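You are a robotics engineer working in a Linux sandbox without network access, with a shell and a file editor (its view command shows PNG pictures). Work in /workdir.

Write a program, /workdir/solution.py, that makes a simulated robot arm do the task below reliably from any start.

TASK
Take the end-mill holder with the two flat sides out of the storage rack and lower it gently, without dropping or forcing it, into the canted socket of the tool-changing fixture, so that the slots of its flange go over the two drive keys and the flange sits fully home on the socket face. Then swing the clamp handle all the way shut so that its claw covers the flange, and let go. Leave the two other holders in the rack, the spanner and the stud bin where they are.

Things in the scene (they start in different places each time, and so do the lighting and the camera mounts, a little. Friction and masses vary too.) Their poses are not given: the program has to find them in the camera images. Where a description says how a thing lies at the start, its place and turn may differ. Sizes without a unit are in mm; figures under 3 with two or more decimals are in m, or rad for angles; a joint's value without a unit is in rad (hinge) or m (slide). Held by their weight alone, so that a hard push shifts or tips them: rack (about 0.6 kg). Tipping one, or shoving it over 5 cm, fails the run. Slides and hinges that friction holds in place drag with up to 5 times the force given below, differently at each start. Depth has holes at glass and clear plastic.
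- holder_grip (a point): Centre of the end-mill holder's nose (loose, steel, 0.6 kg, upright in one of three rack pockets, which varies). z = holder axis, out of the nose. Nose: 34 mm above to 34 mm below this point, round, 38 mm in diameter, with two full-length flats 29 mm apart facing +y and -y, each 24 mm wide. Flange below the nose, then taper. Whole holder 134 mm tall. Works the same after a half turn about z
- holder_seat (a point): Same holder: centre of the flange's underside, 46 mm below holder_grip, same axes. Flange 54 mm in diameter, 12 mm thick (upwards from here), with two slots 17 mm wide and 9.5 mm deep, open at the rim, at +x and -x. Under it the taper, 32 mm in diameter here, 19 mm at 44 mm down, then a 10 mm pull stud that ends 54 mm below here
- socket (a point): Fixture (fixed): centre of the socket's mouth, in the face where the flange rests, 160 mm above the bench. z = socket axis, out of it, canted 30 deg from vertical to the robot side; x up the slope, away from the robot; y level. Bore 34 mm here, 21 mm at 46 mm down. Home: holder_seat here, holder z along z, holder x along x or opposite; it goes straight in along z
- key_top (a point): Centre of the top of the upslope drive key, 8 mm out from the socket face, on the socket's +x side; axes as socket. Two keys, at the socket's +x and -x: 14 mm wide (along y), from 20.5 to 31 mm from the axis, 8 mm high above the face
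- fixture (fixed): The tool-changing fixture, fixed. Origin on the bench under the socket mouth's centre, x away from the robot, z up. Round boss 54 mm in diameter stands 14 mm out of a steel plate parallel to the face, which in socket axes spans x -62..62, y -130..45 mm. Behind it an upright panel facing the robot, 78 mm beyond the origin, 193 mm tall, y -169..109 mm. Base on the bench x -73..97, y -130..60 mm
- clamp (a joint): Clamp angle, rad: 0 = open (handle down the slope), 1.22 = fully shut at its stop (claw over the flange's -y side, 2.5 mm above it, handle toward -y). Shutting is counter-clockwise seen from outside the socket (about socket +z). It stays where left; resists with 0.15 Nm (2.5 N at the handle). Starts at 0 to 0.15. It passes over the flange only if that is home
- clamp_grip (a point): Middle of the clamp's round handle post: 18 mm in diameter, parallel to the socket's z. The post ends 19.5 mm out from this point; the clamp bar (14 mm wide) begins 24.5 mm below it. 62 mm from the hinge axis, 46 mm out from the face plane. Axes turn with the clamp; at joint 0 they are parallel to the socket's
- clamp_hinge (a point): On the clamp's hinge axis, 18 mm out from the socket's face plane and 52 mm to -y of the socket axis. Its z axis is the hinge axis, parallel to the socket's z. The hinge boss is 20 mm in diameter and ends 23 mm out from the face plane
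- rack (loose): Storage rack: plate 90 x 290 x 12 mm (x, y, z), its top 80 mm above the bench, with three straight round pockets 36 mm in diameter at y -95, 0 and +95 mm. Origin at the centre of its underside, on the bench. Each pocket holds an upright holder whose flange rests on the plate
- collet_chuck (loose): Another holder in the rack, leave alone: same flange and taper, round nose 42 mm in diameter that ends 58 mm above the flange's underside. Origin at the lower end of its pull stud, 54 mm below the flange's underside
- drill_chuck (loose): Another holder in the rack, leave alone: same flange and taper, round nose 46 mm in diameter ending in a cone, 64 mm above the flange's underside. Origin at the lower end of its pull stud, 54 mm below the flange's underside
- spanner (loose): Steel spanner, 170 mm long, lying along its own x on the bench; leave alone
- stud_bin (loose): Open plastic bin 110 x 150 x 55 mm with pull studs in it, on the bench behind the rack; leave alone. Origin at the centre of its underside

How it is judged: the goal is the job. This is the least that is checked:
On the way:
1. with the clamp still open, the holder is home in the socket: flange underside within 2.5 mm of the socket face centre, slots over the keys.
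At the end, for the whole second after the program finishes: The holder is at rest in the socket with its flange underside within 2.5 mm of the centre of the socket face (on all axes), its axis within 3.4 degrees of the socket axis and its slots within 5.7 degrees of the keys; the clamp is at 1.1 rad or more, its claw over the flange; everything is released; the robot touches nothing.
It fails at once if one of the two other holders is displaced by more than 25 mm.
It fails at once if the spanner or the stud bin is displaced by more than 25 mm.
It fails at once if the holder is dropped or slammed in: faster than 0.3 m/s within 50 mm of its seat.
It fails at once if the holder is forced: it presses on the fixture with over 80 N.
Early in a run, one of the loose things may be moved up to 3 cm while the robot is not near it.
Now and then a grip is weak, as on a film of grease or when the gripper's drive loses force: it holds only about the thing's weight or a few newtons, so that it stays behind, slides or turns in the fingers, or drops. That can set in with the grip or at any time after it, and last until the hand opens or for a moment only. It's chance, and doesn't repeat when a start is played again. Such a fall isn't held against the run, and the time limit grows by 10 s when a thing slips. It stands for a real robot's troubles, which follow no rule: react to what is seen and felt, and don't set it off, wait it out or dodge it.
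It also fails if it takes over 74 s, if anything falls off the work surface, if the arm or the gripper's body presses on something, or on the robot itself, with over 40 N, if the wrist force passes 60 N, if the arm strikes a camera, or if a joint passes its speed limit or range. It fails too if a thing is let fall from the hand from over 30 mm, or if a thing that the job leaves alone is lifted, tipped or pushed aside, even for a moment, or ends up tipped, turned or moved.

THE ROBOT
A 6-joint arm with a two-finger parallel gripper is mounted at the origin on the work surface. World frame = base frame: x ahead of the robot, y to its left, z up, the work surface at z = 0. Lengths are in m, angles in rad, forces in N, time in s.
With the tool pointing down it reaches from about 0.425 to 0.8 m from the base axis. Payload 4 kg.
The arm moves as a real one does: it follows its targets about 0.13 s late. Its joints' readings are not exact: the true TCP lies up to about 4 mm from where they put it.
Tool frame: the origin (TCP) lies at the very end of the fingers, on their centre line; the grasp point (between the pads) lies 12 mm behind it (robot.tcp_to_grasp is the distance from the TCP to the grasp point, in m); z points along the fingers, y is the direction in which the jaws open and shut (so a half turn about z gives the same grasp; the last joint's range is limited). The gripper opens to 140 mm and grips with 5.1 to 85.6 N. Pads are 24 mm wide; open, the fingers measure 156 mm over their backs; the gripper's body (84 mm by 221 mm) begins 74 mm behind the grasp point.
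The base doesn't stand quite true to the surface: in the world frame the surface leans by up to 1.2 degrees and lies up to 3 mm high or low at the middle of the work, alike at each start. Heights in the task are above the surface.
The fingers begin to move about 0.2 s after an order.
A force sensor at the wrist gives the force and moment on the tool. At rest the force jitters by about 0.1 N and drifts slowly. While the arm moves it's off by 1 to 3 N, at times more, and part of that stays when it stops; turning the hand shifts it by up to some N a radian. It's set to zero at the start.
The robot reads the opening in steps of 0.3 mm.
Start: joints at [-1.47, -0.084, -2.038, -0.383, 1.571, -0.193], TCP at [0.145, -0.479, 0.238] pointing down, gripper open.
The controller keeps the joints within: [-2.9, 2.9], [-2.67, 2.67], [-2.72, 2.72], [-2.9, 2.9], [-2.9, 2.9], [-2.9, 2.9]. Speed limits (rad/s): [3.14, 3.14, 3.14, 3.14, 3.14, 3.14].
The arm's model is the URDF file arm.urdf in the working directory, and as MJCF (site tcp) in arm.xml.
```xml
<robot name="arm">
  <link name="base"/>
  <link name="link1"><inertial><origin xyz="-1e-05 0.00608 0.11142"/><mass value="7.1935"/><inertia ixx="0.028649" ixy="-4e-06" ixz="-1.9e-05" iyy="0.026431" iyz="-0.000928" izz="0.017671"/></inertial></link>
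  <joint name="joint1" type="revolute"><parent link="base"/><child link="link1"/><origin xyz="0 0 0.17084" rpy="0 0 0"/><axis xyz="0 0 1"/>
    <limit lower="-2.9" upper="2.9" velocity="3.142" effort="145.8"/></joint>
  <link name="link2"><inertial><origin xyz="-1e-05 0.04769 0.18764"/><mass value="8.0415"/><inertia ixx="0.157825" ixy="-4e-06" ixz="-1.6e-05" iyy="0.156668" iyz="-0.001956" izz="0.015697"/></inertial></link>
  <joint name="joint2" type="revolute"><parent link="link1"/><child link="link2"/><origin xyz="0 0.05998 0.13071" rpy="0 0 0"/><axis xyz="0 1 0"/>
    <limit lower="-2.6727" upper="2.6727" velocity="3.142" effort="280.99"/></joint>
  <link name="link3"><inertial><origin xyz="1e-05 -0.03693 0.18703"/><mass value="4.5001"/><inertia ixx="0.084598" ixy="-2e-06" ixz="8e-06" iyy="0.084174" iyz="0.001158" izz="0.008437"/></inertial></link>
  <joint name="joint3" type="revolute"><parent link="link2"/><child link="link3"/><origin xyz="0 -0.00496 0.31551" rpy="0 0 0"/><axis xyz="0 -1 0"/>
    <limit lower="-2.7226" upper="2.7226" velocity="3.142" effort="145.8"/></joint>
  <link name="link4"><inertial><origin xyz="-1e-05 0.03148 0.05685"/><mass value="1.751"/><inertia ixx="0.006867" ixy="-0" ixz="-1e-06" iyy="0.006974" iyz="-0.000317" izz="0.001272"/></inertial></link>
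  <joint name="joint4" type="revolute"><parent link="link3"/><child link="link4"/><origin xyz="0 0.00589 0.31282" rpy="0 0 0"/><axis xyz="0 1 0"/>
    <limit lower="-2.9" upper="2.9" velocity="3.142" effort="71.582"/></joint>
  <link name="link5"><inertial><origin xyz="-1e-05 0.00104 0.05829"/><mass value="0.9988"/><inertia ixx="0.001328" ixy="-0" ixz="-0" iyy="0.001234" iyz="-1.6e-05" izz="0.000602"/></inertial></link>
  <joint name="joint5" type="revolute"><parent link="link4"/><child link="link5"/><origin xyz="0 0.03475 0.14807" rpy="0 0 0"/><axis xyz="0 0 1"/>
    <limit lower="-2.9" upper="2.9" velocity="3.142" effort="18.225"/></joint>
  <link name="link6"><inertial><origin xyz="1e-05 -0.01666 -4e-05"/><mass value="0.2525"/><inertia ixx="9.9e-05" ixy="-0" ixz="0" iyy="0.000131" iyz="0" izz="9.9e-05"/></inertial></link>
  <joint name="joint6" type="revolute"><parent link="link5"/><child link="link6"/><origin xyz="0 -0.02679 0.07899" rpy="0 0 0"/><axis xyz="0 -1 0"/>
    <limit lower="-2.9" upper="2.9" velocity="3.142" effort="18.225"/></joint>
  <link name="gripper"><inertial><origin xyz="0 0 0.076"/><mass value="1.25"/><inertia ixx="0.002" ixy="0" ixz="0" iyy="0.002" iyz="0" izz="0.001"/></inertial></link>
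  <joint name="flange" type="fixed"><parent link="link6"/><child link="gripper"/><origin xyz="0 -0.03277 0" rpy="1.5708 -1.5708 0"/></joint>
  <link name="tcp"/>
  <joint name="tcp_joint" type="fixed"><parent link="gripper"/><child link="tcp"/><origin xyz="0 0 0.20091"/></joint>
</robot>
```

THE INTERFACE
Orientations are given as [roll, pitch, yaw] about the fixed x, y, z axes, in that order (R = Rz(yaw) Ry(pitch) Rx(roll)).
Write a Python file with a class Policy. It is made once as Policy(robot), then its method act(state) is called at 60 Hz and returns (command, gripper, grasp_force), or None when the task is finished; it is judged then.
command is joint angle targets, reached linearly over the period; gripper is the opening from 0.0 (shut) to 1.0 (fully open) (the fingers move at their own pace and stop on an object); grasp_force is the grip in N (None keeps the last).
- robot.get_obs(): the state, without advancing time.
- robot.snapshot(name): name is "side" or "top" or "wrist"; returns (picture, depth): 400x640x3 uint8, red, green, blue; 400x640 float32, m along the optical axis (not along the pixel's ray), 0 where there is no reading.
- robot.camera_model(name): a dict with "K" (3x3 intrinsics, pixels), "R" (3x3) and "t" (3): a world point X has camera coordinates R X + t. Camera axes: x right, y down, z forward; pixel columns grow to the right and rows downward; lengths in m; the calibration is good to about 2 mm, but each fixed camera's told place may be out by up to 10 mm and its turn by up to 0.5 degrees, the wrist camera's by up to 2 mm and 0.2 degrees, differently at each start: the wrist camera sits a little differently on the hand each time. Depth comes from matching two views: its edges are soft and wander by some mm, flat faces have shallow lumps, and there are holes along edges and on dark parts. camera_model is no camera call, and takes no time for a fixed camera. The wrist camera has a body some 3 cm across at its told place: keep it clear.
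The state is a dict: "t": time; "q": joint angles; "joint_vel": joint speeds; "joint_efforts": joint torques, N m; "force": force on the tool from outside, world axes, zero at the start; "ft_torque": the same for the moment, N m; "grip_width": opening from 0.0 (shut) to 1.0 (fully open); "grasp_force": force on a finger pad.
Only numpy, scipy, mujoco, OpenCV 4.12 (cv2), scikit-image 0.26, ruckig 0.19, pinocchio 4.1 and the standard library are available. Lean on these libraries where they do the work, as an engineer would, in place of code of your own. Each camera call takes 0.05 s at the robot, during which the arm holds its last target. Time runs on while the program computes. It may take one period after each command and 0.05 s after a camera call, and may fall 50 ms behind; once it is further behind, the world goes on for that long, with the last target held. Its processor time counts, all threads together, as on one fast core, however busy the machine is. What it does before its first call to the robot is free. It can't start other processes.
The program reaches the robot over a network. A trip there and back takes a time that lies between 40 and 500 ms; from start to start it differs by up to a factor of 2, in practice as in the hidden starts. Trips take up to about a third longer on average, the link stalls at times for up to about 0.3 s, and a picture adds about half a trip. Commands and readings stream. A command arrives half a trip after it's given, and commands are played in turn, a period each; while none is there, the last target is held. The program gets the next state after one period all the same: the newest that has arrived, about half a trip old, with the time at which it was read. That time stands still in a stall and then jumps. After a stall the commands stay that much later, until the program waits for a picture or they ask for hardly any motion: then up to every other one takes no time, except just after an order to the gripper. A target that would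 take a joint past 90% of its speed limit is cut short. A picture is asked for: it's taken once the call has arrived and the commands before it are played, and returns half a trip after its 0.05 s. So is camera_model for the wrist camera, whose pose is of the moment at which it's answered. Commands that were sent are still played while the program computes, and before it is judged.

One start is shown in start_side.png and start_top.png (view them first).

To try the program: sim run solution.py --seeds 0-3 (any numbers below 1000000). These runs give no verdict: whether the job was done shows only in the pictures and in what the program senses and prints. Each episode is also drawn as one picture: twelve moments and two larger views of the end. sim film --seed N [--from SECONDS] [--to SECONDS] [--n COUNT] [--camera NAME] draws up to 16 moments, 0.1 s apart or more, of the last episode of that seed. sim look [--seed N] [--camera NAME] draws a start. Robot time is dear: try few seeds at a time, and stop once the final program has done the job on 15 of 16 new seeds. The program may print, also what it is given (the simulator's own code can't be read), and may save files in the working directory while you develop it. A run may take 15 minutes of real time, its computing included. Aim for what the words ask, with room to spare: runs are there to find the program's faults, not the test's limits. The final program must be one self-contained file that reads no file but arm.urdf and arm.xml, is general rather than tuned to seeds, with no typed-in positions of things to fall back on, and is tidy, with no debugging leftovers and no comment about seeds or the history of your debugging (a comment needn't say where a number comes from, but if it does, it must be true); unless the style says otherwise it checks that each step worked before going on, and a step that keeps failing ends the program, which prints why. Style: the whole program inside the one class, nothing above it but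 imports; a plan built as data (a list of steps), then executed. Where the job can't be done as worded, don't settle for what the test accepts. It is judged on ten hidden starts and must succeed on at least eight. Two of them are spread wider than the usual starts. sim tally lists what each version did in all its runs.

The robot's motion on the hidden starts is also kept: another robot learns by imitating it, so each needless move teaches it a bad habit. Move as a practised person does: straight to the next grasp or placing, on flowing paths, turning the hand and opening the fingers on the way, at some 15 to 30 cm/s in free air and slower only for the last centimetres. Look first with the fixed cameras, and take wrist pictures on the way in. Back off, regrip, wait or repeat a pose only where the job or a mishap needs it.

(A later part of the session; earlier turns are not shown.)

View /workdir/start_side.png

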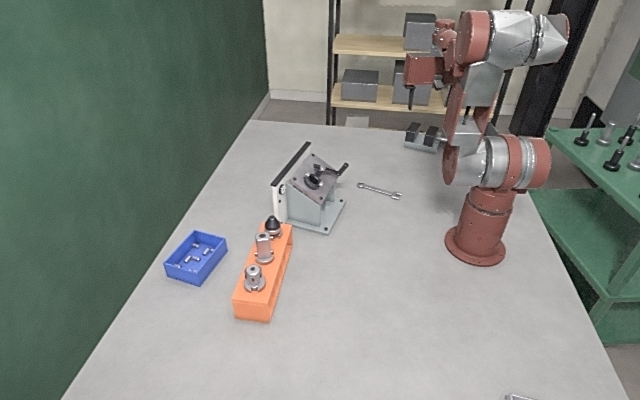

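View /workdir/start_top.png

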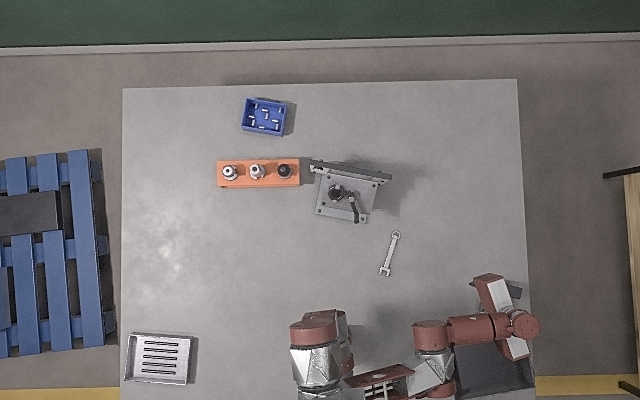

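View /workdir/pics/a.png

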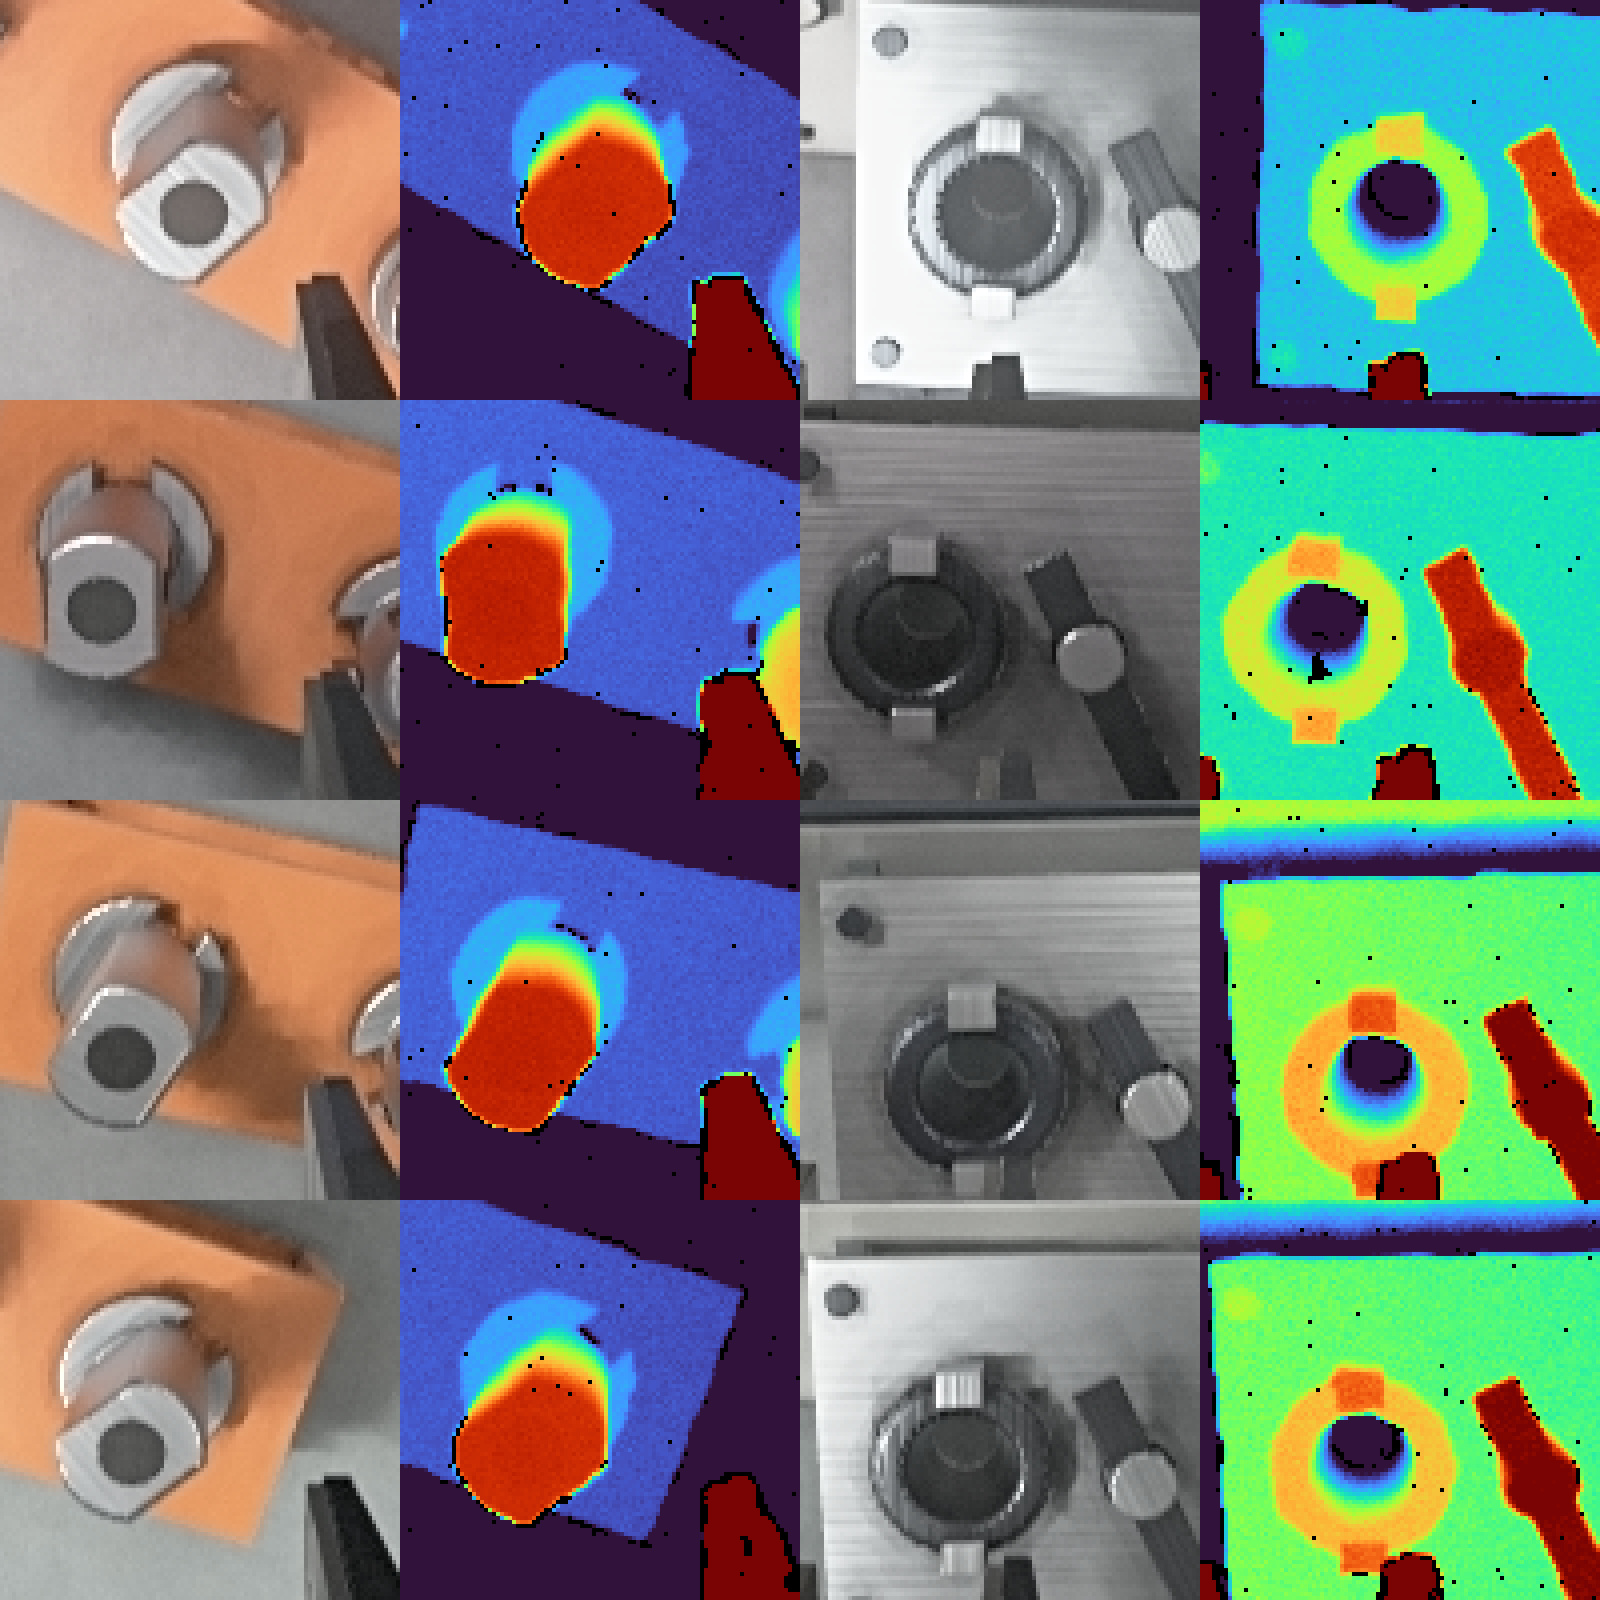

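```bash
cd /workdir; cat > solution.py <<'E'
import cv2
import mujoco
import numpy as np
from scipy.optimize import least_squares
from scipy.signal import fftconvolve
from scipy.spatial.transform import Rotation, Slerp


class Policy:
    """Moves the end-mill holder from the rack into the canted socket and shuts the clamp.

    Poses are 4x4 matrices in the world frame, in m and rad. A holder's pose is that of its seat.
    """

    class Failed(Exception):
        """A step's check did not pass."""

    RATE = 60
    MAX_TRIES = 3

    FULL_OPENING = 0.140
    JOINT_LIMITS = np.array([2.9, 2.67, 2.72, 2.9, 2.9, 2.9])
    JOINT_MARGIN = 0.10
    FAST, NEAR, TURN = 0.28, 0.10, 1.1

    FLATS = 0.029
    NOSE_TOP = 0.080
    STUD = 0.054
    GRIP_HEIGHT = 0.048
    HOLDER_GRIP_FORCE = 70.0
    RACK_TOP = 0.080
    POCKETS = (-0.095, 0.0, 0.095)
    SOCKET_HEIGHT = 0.160
    CANT = np.radians(30)
    PANEL_TOP = 0.193
    HINGE = np.array([0.0, -0.052, 0.0])
    HANDLE_RADIUS = 0.062
    CLAMP_SHUT = 1.22
    POST_GRIP_HEIGHT = 0.050
    POST_GRIP_FORCE = 20.0

    def __init__(self, robot):
        self.model = mujoco.MjModel.from_xml_path("arm.xml")
        self.data = mujoco.MjData(self.model)
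        self.robot = robot
        self.state = robot.get_obs()
        self.q = self.state["q"].copy()
        self.opening = self.FULL_OPENING
        self.grip_force = self.HOLDER_GRIP_FORCE
        self.forces = [self.state["force"]]
        self.program = self.execute(self.build_plan())

    def act(self, state):
        self.state = state
        self.forces = self.forces[-2:] + [state["force"]]
        try:
            next(self.program)
        except StopIteration:
            return None
        return self.q.copy(), self.opening / self.FULL_OPENING, self.grip_force

    # ---------------------------------------------------------------- plan

    def build_plan(self):
        return [
            dict(name="survey", do=self.survey, retry="survey"),
            dict(name="find holder", do=self.find_holder, retry="find holder"),
            dict(name="grasp holder", do=self.grasp_holder, retry="find holder"),
            dict(name="carry holder", do=self.carry_holder, retry="find holder"),
            dict(name="aim holder", do=self.aim_holder, retry="aim holder"),
            dict(name="seat holder", do=self.seat_holder, retry="aim holder"),
            dict(name="leave holder", do=self.leave_holder, retry="find holder"),
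            dict(name="shut clamp", do=self.shut_clamp, retry="shut clamp"),
        ]

    def execute(self, plan):
        names = [step["name"] for step in plan]
        failures = dict.fromkeys(names, 0)
        index = 0
        while index < len(plan):
            step = plan[index]
            try:
                yield from step["do"]()
                index += 1
            except self.Failed as failure:
                print(f"{step['name']}: {failure}")
                return
        print("Done: the holder is home and the clamp is shut.")

    # ---------------------------------------------------------------- steps

    def survey(self):
        """Find the bench, the rack, the holder and the fixture with the top camera."""
        camera = self.robot.camera_model("wrist")
        self.intrinsics = camera["K"]
        self.camera_mount = self.inv(self.tool()) @ self.camera_pose(camera)
        points = self.level_top_view()
        rack = self.match_outline(points, self.rack_outline, range(-90, 90, 6))
        fixture = self.match_outline(points, self.fixture_outline, range(-72, 73, 6))
        pockets = [rack @ self.pose((0, y, self.RACK_TOP)) for y in self.POCKETS]
        tops = [np.percentile(points[np.hypot(*(points[:, :2] - p[:2, 3]).T) < 0.02, 2], 80) for p in pockets]
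        self.holder = self.bench @ pockets[np.argmax(tops)]
        self.socket = self.bench @ fixture @ self.pose((0, 0, self.SOCKET_HEIGHT), y=-self.CANT)
        if self.holder[:3, 0] @ self.holder[:3, 3] < 0:
            self.holder = self.holder @ self.pose(z=np.pi)
        self.pitch = self.least_pitch(lambda pitch: [
            self.socket @ self.pose((0, 0, z)) @ self.hand_on_holder(pitch) for z in (0, 0.06, 0.11)])
        yield

    def find_holder(self):
        view = self.holder @ self.pose((0, 0, 0.105)) @ self.hand_on_holder(self.pitch)
        self.opening = 0.060
        yield from self.move(self.swing_to(view))
        points = yield from self.look()
        self.holder = self.locate_upright_holder(points)

    def grasp_holder(self):
        grasp = self.holder @ self.hand_on_holder(self.pitch)
        above = self.holder @ self.pose((0, 0, 0.060)) @ self.hand_on_holder(self.pitch)
        yield from self.move([(above, self.FAST * 0.6), (grasp, self.NEAR * 1.3)])
        width = yield from self.close(self.HOLDER_GRIP_FORCE)
        if abs(width - self.FLATS) > 0.002:
            raise self.Failed(f"the fingers stopped {width * 1000:.1f} mm apart, not on the flats")
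        self.in_hand = self.inv(grasp) @ self.holder

    def carry_holder(self):
        hover = self.socket @ self.pose((0, 0.02, 0.11))
        lifted = self.holder @ self.pose((0, 0, 0.125))
        over = self.blend(lifted, hover, 0.25)
        over[2, 3] = self.socket[2, 3] + 0.125
        legs = [(self.holder @ self.pose((0, 0, 0.02)), self.NEAR), (lifted, self.FAST), (over, self.FAST), (hover, self.FAST)]
        yield from self.move(self.held(legs))

    def aim_holder(self):
        points = yield from self.look()
        self.in_hand = self.locate_held_holder(points)
        self.socket = self.locate_socket(points)
        self.clamp = self.clamp_angle(points)

    def seat_holder(self):
        tare = self.force()
        legs = [(self.socket @ self.pose((0, 0, 0.070)), 0.15), (self.socket @ self.pose((0, 0, 0.014)), self.NEAR),
                (self.socket @ self.pose((0, 0, 0.002)), 0.03)]
        yield from self.move(self.held(legs))
        offset = np.array([0, 0, 0.002])
        while offset[2] > -0.004:
            force = (self.force() - tare) @ self.socket[:3, :3]
            if force[2] > 7:
                break
            offset[2] -= 0.004 / self.RATE
            self.q = self.ik(self.socket @ self.pose(offset) @ self.inv(self.in_hand), self.q)
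            yield

    def leave_holder(self):
        yield from self.release(0.048)
        self.post_pitch = self.least_pitch(lambda pitch: [
            self.hand_on_post(angle, pitch, z) for angle in (0, 0.6, self.CLAMP_SHUT) for z in (0, 0.06)])
        clear = self.socket @ self.pose((0, 0, 0.062)) @ self.inv(self.in_hand)
        yield from self.move([(clear, 0.18), (self.hand_on_post(self.clamp, self.post_pitch, 0.055), self.FAST)])
        points = yield from self.look()
        self.socket = self.locate_socket(points)
        self.clamp = self.clamp_angle(points)
        self.holder = self.locate_seated_holder(points)

    def shut_clamp(self):
        yield from self.move([(self.hand_on_post(self.clamp, self.post_pitch), 0.15)])
        width = yield from self.close(self.POST_GRIP_FORCE)
        angles = np.linspace(self.clamp, self.CLAMP_SHUT - 0.03, 12)[1:]
        yield from self.move([(self.hand_on_post(a, self.post_pitch), 0.08) for a in angles])
        angle = angles[-1]
        push = lambda: -self.force() @ self.socket[:3, 0]
        drag = push()
        while angle < self.CLAMP_SHUT + 0.06 and push() < drag + 8:
            angle += 0.08 / self.RATE
            self.q = self.ik(self.hand_on_post(angle, self.post_pitch), self.q)
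            yield
        yield from self.release(0.040)
        yield from self.move([(self.hand_on_post(angle, self.post_pitch, 0.07), 0.18)])
        points = yield from self.look()
        self.clamp = self.clamp_angle(points)
        self.holder = self.locate_seated_holder(points)

    # ---------------------------------------------------------------- grasps

    def hand_at(self, pitch):
        """The hand pointing down a frame's z at its origin, leaning toward its x by pitch."""
        return self.pose(y=pitch) @ self.pose((0, 0, -self.robot.tcp_to_grasp), x=np.pi)

    def hand_on_holder(self, pitch):
        return self.pose((0, 0, self.GRIP_HEIGHT)) @ self.hand_at(pitch)

    def hand_on_post(self, angle, pitch, above=0.0):
        """The hand on the handle post; it turns half as far as the clamp, so a pad always pushes the post."""
        heading = angle - self.CLAMP_SHUT - np.pi / 2
        post = self.HINGE + [self.HANDLE_RADIUS * np.cos(heading), self.HANDLE_RADIUS * np.sin(heading),
                             self.POST_GRIP_HEIGHT + above]
        return self.socket @ self.pose(post, z=0.35 + angle / 2) @ self.hand_at(pitch)

    def least_pitch(self, poses_for):
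        """The least lean of the hand that keeps the elbow off its limit at all the poses."""
        for pitch in np.radians(range(0, 40, 5)):
            if all(self.reachable(pose) for pose in poses_for(pitch)):
                return pitch
        raise self.Failed("the fixture is out of reach")

    def held(self, legs):
        """Turn a path of the held holder into a path of the hand."""
        return [(pose @ self.inv(self.in_hand), speed) for pose, speed in legs]

    # ---------------------------------------------------------------- motion

    def swing_to(self, goal):
        """Legs that arc round the base to a pose, rising a little over what lies between."""
        start = self.fk(self.q)
        ends = np.array([start[:3, 3], goal[:3, 3]])
        radius, bearing = np.hypot(ends[:, 0], ends[:, 1]), np.arctan2(ends[:, 1], ends[:, 0])
        rise = 0.04 * min(1.0, abs(bearing[1] - bearing[0]))
        legs = []
        for share in np.linspace(0, 1, 13)[1:]:
            r, b, z = (np.interp(share, [0, 1], v) for v in (radius, bearing, ends[:, 2]))
            pose = self.blend(start, goal, share)
            pose[:3, 3] = r * np.cos(b), r * np.sin(b), z + rise * np.sin(np.pi * share)
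            legs.append((pose, self.FAST))
        return legs

    def move(self, legs, guard=None, smoothing=0.4):
        """Follow straight legs, each (pose, speed), with the corners and both ends rounded off."""
        poses = [self.fk(self.q)] + [pose for pose, _ in legs]
        times = [0.0]
        for a, (b, speed) in zip(poses, legs):
            distance, angle = self.gap(a, b)
            times.append(times[-1] + max(distance / speed, angle / self.TURN, 1e-3))
        ticks = np.linspace(0, times[-1], int(times[-1] * self.RATE) + 2)
        poses = np.array(poses)
        places = np.column_stack([np.interp(ticks, times, poses[:, i, 3]) for i in range(3)])
        turns = Slerp(times, Rotation.from_matrix(poses[:, :3, :3]))(ticks).as_quat()
        flips = np.sign(np.sum(turns[1:] * turns[:-1], axis=1))
        turns[1:] *= np.cumprod(flips)[:, None]
        window = np.hanning(int(smoothing * self.RATE) + 2)[1:-1, None]
        path = np.pad(np.hstack([places, turns]), ((len(window) - 1,) * 2, (0, 0)), mode="edge")
        for point in fftconvolve(path, window / window.sum(), mode="valid", axes=0):
            pose = self.pose(point[:3])
            pose[:3, :3] = Rotation.from_quat(point[3:]).as_matrix()
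            self.q = self.ik(pose, self.q)
            yield
            if guard:
                guard()

    def close(self, force):
        """Shut the fingers until they stand still; returns the width between them."""
        self.opening, self.grip_force = 0.0, force
        start = self.width()
        widths = []
        while len(widths) < 2 * self.RATE:
            yield
            widths.append(self.width())
            if len(widths) > 6 and widths[-1] < start - 0.002 and np.ptp(widths[-6:]) < 0.0005:
                break
        return self.width()

    def release(self, opening):
        """Open the fingers until they are off what they held."""
        start = self.width()
        self.opening = opening
        for _ in range(2 * self.RATE):
            yield
            if self.width() > min(start + 0.004, opening - 0.001):
                return
        raise self.Failed("the fingers do not open")

    def width(self):
        return self.state["grip_width"] * self.FULL_OPENING

    def force(self):
        return np.mean(self.forces, axis=0)

    # ---------------------------------------------------------------- kinematics

    def fk(self, q):
        self.data.qpos[:] = q
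        mujoco.mj_kinematics(self.model, self.data)
        pose = np.eye(4)
        pose[:3, :3], pose[:3, 3] = self.data.site_xmat[0].reshape(3, 3), self.data.site_xpos[0]
        return pose

    def ik(self, goal, q):
        q = q.copy()
        jacobian = np.zeros((6, 6))
        for _ in range(40):
            pose = self.fk(q)
            turn = Rotation.from_matrix(goal[:3, :3] @ pose[:3, :3].T).as_rotvec()
            error = np.r_[goal[:3, 3] - pose[:3, 3], turn]
            if np.abs(error).max() < 1e-5:
                break
            mujoco.mj_comPos(self.model, self.data)
            mujoco.mj_jacSite(self.model, self.data, jacobian[:3], jacobian[3:], 0)
            step = np.linalg.solve(jacobian.T @ jacobian + 1e-5 * np.eye(6), jacobian.T @ error)
            q += step * min(1.0, 0.3 / np.abs(step).max())
        return q

    def reachable(self, pose):
        seed = np.array([np.arctan2(pose[1, 3], pose[0, 3]), 0.0, -2.0, -0.43, np.pi / 2, 0.0])
        q = self.ik(pose, seed)
        return self.gap(self.fk(q), pose)[0] < 1e-3 and np.all(np.abs(q) < self.JOINT_LIMITS - self.JOINT_MARGIN)

    def tool(self):
        return self.fk(self.state["q"])

    @staticmethod
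    def pose(place=(0, 0, 0), x=0.0, y=0.0, z=0.0):
        pose = np.eye(4)
        pose[:3, :3], pose[:3, 3] = cv2.Rodrigues(np.array([x, y, z], float))[0], place
        return pose

    @staticmethod
    def inv(pose):
        return np.linalg.inv(pose)

    @staticmethod
    def gap(a, b):
        """Distance and angle between two poses."""
        return np.linalg.norm(a[:3, 3] - b[:3, 3]), Rotation.from_matrix(a[:3, :3].T @ b[:3, :3]).magnitude()

    @staticmethod
    def blend(a, b, share):
        pose = a + (b - a) * share
        pose[:3, :3] = Slerp([0, 1], Rotation.from_matrix([a[:3, :3], b[:3, :3]]))(share).as_matrix()
        return pose

    @staticmethod
    def local(points, pose):
        return (points - pose[:3, 3]) @ pose[:3, :3]

    # ---------------------------------------------------------------- top camera

    def camera_pose(self, camera):
        pose = self.pose(camera["t"])
        pose[:3, :3] = camera["R"]
        return self.inv(pose)

    @staticmethod
    def cloud(depth, intrinsics, camera_pose):
        v, u = np.nonzero(depth > 0)
        rays = np.column_stack([u, v, np.ones(len(u))]) @ np.linalg.inv(intrinsics).T
        return rays * depth[v, u, None] @ camera_pose[:3, :3].T + camera_pose[:3, 3]

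    def level_top_view(self):
        """Fit the bench in the top picture; returns the points on and over it, in the bench's frame."""
        camera = self.robot.camera_model("top")
        points = self.cloud(self.robot.snapshot("top")[1], camera["K"], self.camera_pose(camera))
        points = points[(points[:, 0] > 0.1) & (points[:, 0] < 1.0) & (np.abs(points[:, 1]) < 0.65)
                        & (points[:, 2] > -0.04) & (points[:, 2] < 0.24)]
        sample, plane = np.column_stack([points[::7, :2], np.ones(len(points[::7]))]), np.zeros(3)
        for tolerance in (0.04, 0.02, 0.01, 0.007):
            flat = np.abs(sample @ plane - points[::7, 2]) < tolerance
            plane = np.linalg.lstsq(sample[flat], points[::7, 2][flat], rcond=None)[0]
        self.bench = self.pose((0, 0, plane[2]), x=plane[1], y=-plane[0])
        return self.local(points, self.bench)

    def rack_outline(self, x, y):
        """Heights of the full rack seen from above, and the area that they cover."""
        height = np.where((abs(x) < 0.045) & (abs(y) < 0.145), self.RACK_TOP, 0.0)
        for pocket in self.POCKETS:
            height[np.hypot(x, y - pocket) < 0.02] = 0.14
        return height, (abs(x) < 0.055) & (abs(y) < 0.16)

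    def fixture_outline(self, x, y):
        """Heights of the fixture's plate and panel seen from above, and the area that they cover."""
        plate = (x > -0.047) & (x < 0.07) & (y > -0.13) & (y < 0.045)
        height = np.where(plate, 0.144 + x * np.tan(self.CANT), 0.0)
        height[(abs(x - 0.083) < 0.011) & (y > -0.169) & (y < 0.109)] = self.PANEL_TOP
        return height, (x > -0.07) & (x < 0.11) & (y > -0.18) & (y < 0.12)

    def match_outline(self, points, outline, yaws):
        """The place and turn on the bench at which an outline best matches the height map."""
        cell, half, corner = 0.006, 36, np.array([0.1, -0.7])
        heights = np.zeros((160, 235), np.float32)
        index = np.round((points[:, :2] - corner) / cell).astype(int).clip(0, np.array(heights.shape) - 1)
        np.maximum.at(heights, tuple(index.T), points[:, 2].astype(np.float32))
        heights = cv2.medianBlur(heights, 3)
        x, y = np.mgrid[-half:half + 1, -half:half + 1] * cell
        matches = []
        for yaw in np.radians(yaws):
            height, area = outline(np.cos(yaw) * x + np.sin(yaw) * y, np.cos(yaw) * y - np.sin(yaw) * x)
            error = cv2.matchTemplate(heights, np.float32(height), cv2.TM_SQDIFF, mask=np.float32(area))
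            best = np.unravel_index(error.argmin(), error.shape)
            matches.append((error[best] / np.sum(height ** 2), yaw, *(corner + (np.array(best) + half) * cell)))
        error, yaw, x, y = min(matches)
        if error > 0.3:
            raise self.Failed("the top picture does not show both the rack and the fixture")
        return self.pose((x, y, 0), z=yaw)

    # ---------------------------------------------------------------- wrist camera

    def look(self):
        """Let the arm come to rest and return the wrist camera's points, without those on the hand."""
        for _ in range(6):
            yield
        depth = self.robot.snapshot("wrist")[1]
        self.state = self.robot.get_obs()
        points = self.cloud(depth, self.intrinsics, self.camera_mount)
        x, y, z = points.T
        fingers = (z < 0.004) & (abs(x) < 0.017) & (abs(y) > self.width() / 2 - 0.003) & (abs(y) < self.width() / 2 + 0.02)
        points = points[~fingers & (z > -0.065) & (z < 0.35)]
        return self.local(points, self.inv(self.tool()))

    @staticmethod
    def solid(*depths):
        """Signed distance to the part of space in which all the given signed distances are negative."""
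        depths = np.array(depths)
        return np.sqrt(np.sum(np.maximum(depths, 0) ** 2, axis=0)) + np.minimum(depths.max(axis=0), 0)

    def holder_distance(self, points):
        x, y, z = points.T
        r = np.hypot(x, y)
        nose = self.solid(np.maximum(r - 0.019, abs(y) - self.FLATS / 2), abs(z - 0.04) - 0.04)
        slots = np.maximum(abs(y) - 0.0085, 0.0175 - abs(x))
        flange = self.solid(np.maximum(r - 0.027, -slots), abs(z - 0.006) - 0.006)
        taper = self.solid(r - 0.016 - 0.148 * z, abs(z + 0.022) - 0.022)
        return np.minimum(np.minimum(nose, flange), taper)

    def fixture_distance(self, points):
        x, y, z = points.T
        r = np.hypot(x, y)
        plate = self.solid(abs(x) - 0.062, abs(y + 0.0425) - 0.0875, abs(z + 0.024) - 0.010)
        boss = self.solid(r - 0.027, abs(z + 0.025) - 0.025)
        keys = self.solid(abs(abs(x) - 0.02575) - 0.00525, abs(y) - 0.007, abs(z) - 0.008)
        bore = r - 0.017 - 0.141 * z
        return np.minimum(np.maximum(np.minimum(plate, boss), -bore), keys)

    def fit(self, points, distance, pose, freedom, scales):
        """Refine a pose so that the points lie on a shape; returns it and the number that do.

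        freedom: how far the pose may be expected to shift and turn along each of its own axes.
        scales: the residual sizes at which points stop counting, one round for each.
        """
        points, freedom = self.local(points, pose), np.asarray(freedom, float)
        change = np.zeros(6)

        def moved(change):
            return self.pose(change[:3], *change[3:])

        for scale in scales:
            near = points[np.abs(distance(self.local(points, moved(change)))) < 4 * scale]
            near = near[::1 + len(near) // (5000 if scale == scales[-1] else 1200)]

            def residuals(change):
                misfit = distance(self.local(near, moved(change))) / scale
                return np.r_[np.sign(misfit) * np.sqrt(np.log1p(misfit ** 2)), change / freedom]

            change = least_squares(residuals, change, x_scale=freedom, method="lm", ftol=1e-4, max_nfev=10).x
        return pose @ moved(change), np.sum(np.abs(distance(self.local(points, moved(change)))) < 0.002)

    def within(self, points, pose, low, high):
        local = self.local(points, pose)
        return points[np.all((local > low) & (local < high), axis=1)]

    def locate_upright_holder(self, points):
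        """The holder in the rack, from its nose's top, which is the highest thing there."""
        near = self.local(self.within(points, self.holder, (-0.07, -0.07, 0.055), (0.07, 0.07, 0.10)), self.holder)
        if len(near) < 200:
            raise self.Failed("the holder is not in its pocket")
        top = near[near[:, 2] > np.percentile(near[:, 2], 90) - 0.004]
        centre = np.median(top, axis=0)
        top = top[np.hypot(*(top - centre)[:, :2].T) < 0.025]
        long_axis = np.linalg.eigh(np.cov(top[:, :2].T))[1][:, 1]
        guess = self.holder @ self.pose(top.mean(axis=0) - (0, 0, self.NOSE_TOP), z=np.arctan(long_axis[1] / long_axis[0]))
        near = self.within(points, guess, (-0.035, -0.035, 0.005), (0.035, 0.035, 0.09))
        pose, count = self.fit(near, self.holder_distance, guess, (0.01, 0.01, 0.01, 0.002, 0.002, 0.3), (0.002, 0.001))
        if count < 0.7 * len(near):
            raise self.Failed("what stands in the pocket does not look like the end-mill holder")
        return pose

    def locate_held_holder(self, points):
        """The holder's pose in the tool frame."""
        guess = self.tool() @ self.in_hand
        near = self.within(points, guess, (-0.05, -0.035, -0.04), (0.05, 0.035, 0.1))
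        pose, count = self.fit(near, self.holder_distance, guess, (0.01, 0.003, 0.02, 0.001, 0.2, 0.001), (0.005, 0.002, 0.001))
        return self.inv(self.tool()) @ pose

    def locate_seated_holder(self, points):
        near = self.within(points, self.socket, (-0.035, -0.030, 0.010), (0.035, 0.035, 0.11))
        pose, count = self.fit(near, self.holder_distance, self.socket, (0.003, 0.003, 0.02, 0.02, 0.02, 0.2), (0.004, 0.001))
        return pose

    def locate_socket(self, points):
        near = self.within(points, self.socket, (-0.09, -0.16, -0.04), (0.075, 0.075, 0.025))
        pose, count = self.fit(near, self.fixture_distance, self.socket, (0.02, 0.02, 0.02, 0.05, 0.05, 0.1), (0.008, 0.003, 0.001))
        return pose

    def clamp_angle(self, points):
        """The clamp's angle, from the direction of its bar."""
        x, y, z = (self.local(points, self.socket) - self.HINGE).T
        bar = (z > 0.016) & (z < 0.026) & (np.hypot(x, y) > 0.016) & (np.hypot(x, y) < 0.05) & (y < 0)
        if bar.sum() < 30:
            raise self.Failed("the clamp's bar is not to be seen")
        return np.median(np.arctan2(x[bar], -y[bar])) + self.CLAMP_SHUT
E
cat > devtail.py <<'E'

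import pickle, os, time
_P = Policy
class Policy(_P):
    def __init__(s, robot):
        s.log=[]; s.looks=[]; s.cur=''; s.shots=[]
        class R:
            tcp_to_grasp=robot.tcp_to_grasp
            def get_obs(_): return robot.get_obs()
            def camera_model(_,n):
                c=robot.camera_model(n); s.shots.append(('model',n,c)); return c
            def snapshot(_,n):
                im=robot.snapshot(n); s.shots.append(('shot',n,im)); return im
        np.set_printoptions(precision=1,suppress=True,linewidth=170)
        _P.__init__(s,R())
        s.tag='%d'%(time.time()*1000%1e9)
    def build_plan(s):
        plan=_P.build_plan(s)
        def wrap(st):
            f=st['do']
            def g():
                s.cur=st['name']; print('%.2f'%s.state['t'],s.cur); yield from f()
            st['do']=g
        for st in plan: wrap(st)
        return plan
    def v(s,T): return np.r_[T[:3,3]*1000,np.degrees(Rotation.from_matrix(T[:3,:3]).as_rotvec())]
    def fit(s,points,distance,pose,*a):
        t=time.process_time(); p,c=_P.fit(s,points,distance,pose,*a)
        print('     fit',distance.__name__[:6],s.v(s.inv(pose)@p),c,len(points),'%.2fs'%(time.process_time()-t)); return p,c
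    def clamp_angle(s,p):
        a=_P.clamp_angle(s,p); print('     clamp %.3f'%a); return a
    def close(s,f):
        w=yield from _P.close(s,f); print('     width %.1f'%(w*1000)); return w
    def look(s):
        p=yield from _P.look(s)
        s.looks.append(dict(step=s.cur,im=s.shots[-1][2],state=s.state,**{k:np.copy(v) for k,v in vars(s).items() if isinstance(v,(np.ndarray,float))})); return p
    def dump(s):
        print('tag',s.tag,'socket',s.socket[:3,3]*1000,'pitch',np.degrees(s.pitch),np.degrees(getattr(s,'post_pitch',0)))
        pickle.dump(dict(log=s.log,looks=s.looks,shots=[x for x in s.shots if x[1]!='wrist'],socket=s.socket),open('data/r%s.pkl'%s.tag,'wb'))
    def act(s,st):
        try: r=_P.act(s,st)
        except Exception: s.dump(); raise
        s.log.append((s.cur,st,s.q.copy(),s.opening,getattr(s,'in_hand',np.eye(4))))
        if r is None: s.dump()
        return r
E
cat > t1.py <<'E'
import numpy as np,pickle,time,cv2
from solution import Policy
from scipy.spatial.transform import Rotation
np.set_printoptions(precision=1,suppress=True,linewidth=170)
def v(T): return np.r_[T[:3,3]*1000,np.degrees(Rotation.from_matrix(T[:3,:3]).as_rotvec())]
class R:
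    tcp_to_grasp=.0115
    def get_obs(s):return s.o
    def snapshot(s,n):return s.im
def run(g):
    try:
        while 1:next(g)
    except StopIteration as e:return e.value
for k in range(4):
    d=pickle.load(open(f'data/w{k}.pkl','rb'))
    for nm,rgb,z,c,o,q in d['pics']:
        r=R();r.o=o;r.im=(rgb,z);s=Policy(r);s.intrinsics=c['K'];s.camera_mount=s.inv(s.tool())@s.camera_pose(c)
        P=run(s.look());t=time.time()
        if nm[0]=='h':
            s.holder=s.pose((*d['h'],.08));print(nm,v(s.locate_upright_holder(P)),time.time()-t)
        else:
            s.socket=np.eye(4);s.socket[:3,:3]=d['S'];s.socket[:3,3]=d['p'];S0=s.socket;s.socket=s.locate_socket(P);print(nm,v(s.inv(S0)@s.socket),time.time()-t,s.clamp_angle(P))
            s.socket=S0@s.pose((.012,-.012,.01),z=.06);print('   ',v(s.inv(S0)@s.locate_socket(P)))
E
OMP_NUM_THREADS=1 python t1.py
```

```text
h24 [443.3 201.3  79.3   0.2   0.  -20.9] 0.0422368049621582
h20 [443.6 201.2  78.9   0.3   0.1 -19.8] 0.04139852523803711
s14 [ -0.3 -18.8   4.5   8.2   0.7   1.9] 0.08605480194091797 -0.06083400472514744
    [ 15.8 -16.1   9.8  -0.2   0.3   2. ]
Traceback (most recent call last):
  File "/workdir/t1.py", line 22, in <module>
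    s.socket=np.eye(4);s.socket[:3,:3]=d['S'];s.socket[:3,3]=d['p'];S0=s.socket;s.socket=s.locate_socket(P);print(nm,v(s.inv(S0)@s.socket),time.time()-t,s.clamp_angle(P))
                                                                                                                                                         ~~~~~~~~~~~~~^^^
  File "/workdir/solution.py", line 496, in clamp_angle
    raise self.Failed("the clamp's bar is not to be seen")
solution.Policy.Failed: the clamp's bar is not to be seen
```

```bash
cd /workdir; python - <<'E'
s=open('solution.py').read()
a=s.index("    def locate_socket");b=s.index("    def clamp_angle")
s=s[:a]+'''    def locate_socket(self, points):
        """The socket: first the plate's plane, then a search for the place in it, then the whole shape."""
        middle = self.within(points, self.socket, (-0.04, -0.11, -0.045), (0.04, 0.025, 0.015))
        if len(middle) < 1000:
            raise self.Failed("the fixture's plate is not to be seen")
        level = self.socket @ self.pose((0, 0, np.median(self.local(middle, self.socket)[:, 2]) + 0.014))
        level, _ = self.fit(middle[::4], lambda p: p[:, 2] + 0.014, level, (1e-4, 1e-4, 0.02, 0.1, 0.1, 1e-3), (0.003,))
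        near = self.within(points, level, (-0.10, -0.17, -0.018), (0.10, 0.085, 0.011))
        sample = self.local(near[::1 + len(near) // 700], level)
        shifts = np.mgrid[-8:9, -8:9, 0:1].reshape(3, -1).T * 0.004
        misfit = self.fixture_distance((sample - shifts[:, None]).reshape(-1, 3)).reshape(len(shifts), -1)
        guess = level @ self.pose(shifts[np.minimum(abs(misfit), 0.004).sum(axis=1).argmin()])
        near = self.within(points, guess, (-0.07, -0.14, -0.02), (0.068, 0.055, 0.011))
        pose, count = self.fit(near, self.fixture_distance, guess, (0.01, 0.01, 0.01, 0.05, 0.05, 0.1), (0.003, 0.001))
        if count < 0.8 * len(near):
            raise self.Failed("the picture does not match the fixture")
        return pose

'''+s[b:]
open('solution.py','w').write(s)
s=open('t1.py').read()
s=s.replace("            s.socket=S0@","""            ov(rgb,z,c,s.socket)
            s.socket=S0@""").replace(".012,-.012,.01","-.005,.005,.01")
s=s.replace("for k in range(4)","""IM=[]
def ov(rgb,z,c,T):
    a=np.linspace(0,6.28,40);L=[np.c_[r*np.cos(a),r*np.sin(a),0*a] for r in(.017,.027)]
    L+=[np.array([[-.062,.045,-.014],[.062,.045,-.014],[.062,-.13,-.014],[-.062,-.13,-.014]])]+[np.array([[.0205*g,.007,.008],[.031*g,.007,.008],[.031*g,-.007,.008],[.0205*g,-.007,.008]]) for g in(1,-1)]
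    L+=[np.c_[.01*np.cos(a),.01*np.sin(a)-.052,0*a+.023]]
    im=cv2.resize(rgb[...,::-1],None,fx=4,fy=4,interpolation=cv2.INTER_CUBIC)
    for l in L:
        p=((l@T[:3,:3].T+T[:3,3])@c['R'].T+c['t'])@c['K'].T;cv2.polylines(im,[np.int32(((p[:,:2]/p[:,2:]+.5)*4-.5)*16)],1,(0,0,255),1,cv2.LINE_AA,4)
    IM.append(im[440:1000,1000:1760])
for k in range(4)""")+"cv2.imwrite('pics/a.png',np.vstack([np.hstack([IM[0],IM[2]]),np.hstack([IM[4],IM[6]])]))\n"
open('t1.py','w').write(s)
E
OMP_NUM_THREADS=1 python t1.py
```

View /workdir/pics/a.png

```text
h24 [443.3 201.3  79.3   0.2   0.  -20.9] 0.03734254837036133
h20 [443.6 201.2  78.9   0.3   0.1 -19.8] 0.038046836853027344
s14 [  2.  -13.2 -10.2  -0.3   0.2  -2.6] 0.06563448905944824 0.13994063271640944
    [  2.  -13.3 -10.2  -0.3   0.2  -2.8]
s11 [  2.1 -13.4 -10.3  -0.3   0.2  -2.9] 0.060453176498413086 0.144322506150526
    [  2.  -13.3 -10.3  -0.3   0.2  -2.8]
h24 [531.8 231.7  81.1   0.3   0.   23.3] 0.04312252998352051
h20 [532.1 231.8  80.9   0.3   0.   23.2] 0.029885530471801758
s14 [-3.9 11.1 -5.7  0.6 -0.1 -1.4] 0.06171059608459473 0.1033900968496122
    [-4.  11.1 -5.7  0.5 -0.1 -1.5]
s11 [-3.7 11.1 -5.9  0.5 -0.1 -1.6] 0.0985860824584961 0.10253807682841631
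    [-3.8 11.1 -5.9  0.5 -0.1 -1.6]
h24 [551.4 303.6  80.9   0.3   0.   -4.6] 0.027403831481933594
h20 [551.5 303.4  80.7   0.3  -0.   -4.7] 0.03795814514160156
s14 [-18.9  -6.9   1.    1.8   0.2   1.2] 0.05913138389587402 0.12085009837803029
    [-18.9  -6.7   1.    1.8   0.2   1.3]
s11 [-18.3  -6.7   1.3   1.8   0.1   0.8] 0.06900596618652344 0.13462539223028602
    [-18.2  -6.8   1.3   1.8   0.1   0.7]
h24 [528.8 138.7  79.2   0.3   0.1 -36.3] 0.03560066223144531
h20 [528.8 138.7  79.    0.4   0.2 -37.5] 0.03482460975646973
s14 [-12.5  -3.1  -0.1   1.6   0.3   0.4] 0.07429981231689453 0.09436293156230158
    [-12.5  -3.   -0.1   1.6   0.3   0.5]
s11 [-12.6  -3.2  -0.2   1.6   0.3   0.5] 0.07294130325317383 0.0964574093879973
    [-12.7  -3.   -0.2   1.6   0.3   0.4]
```

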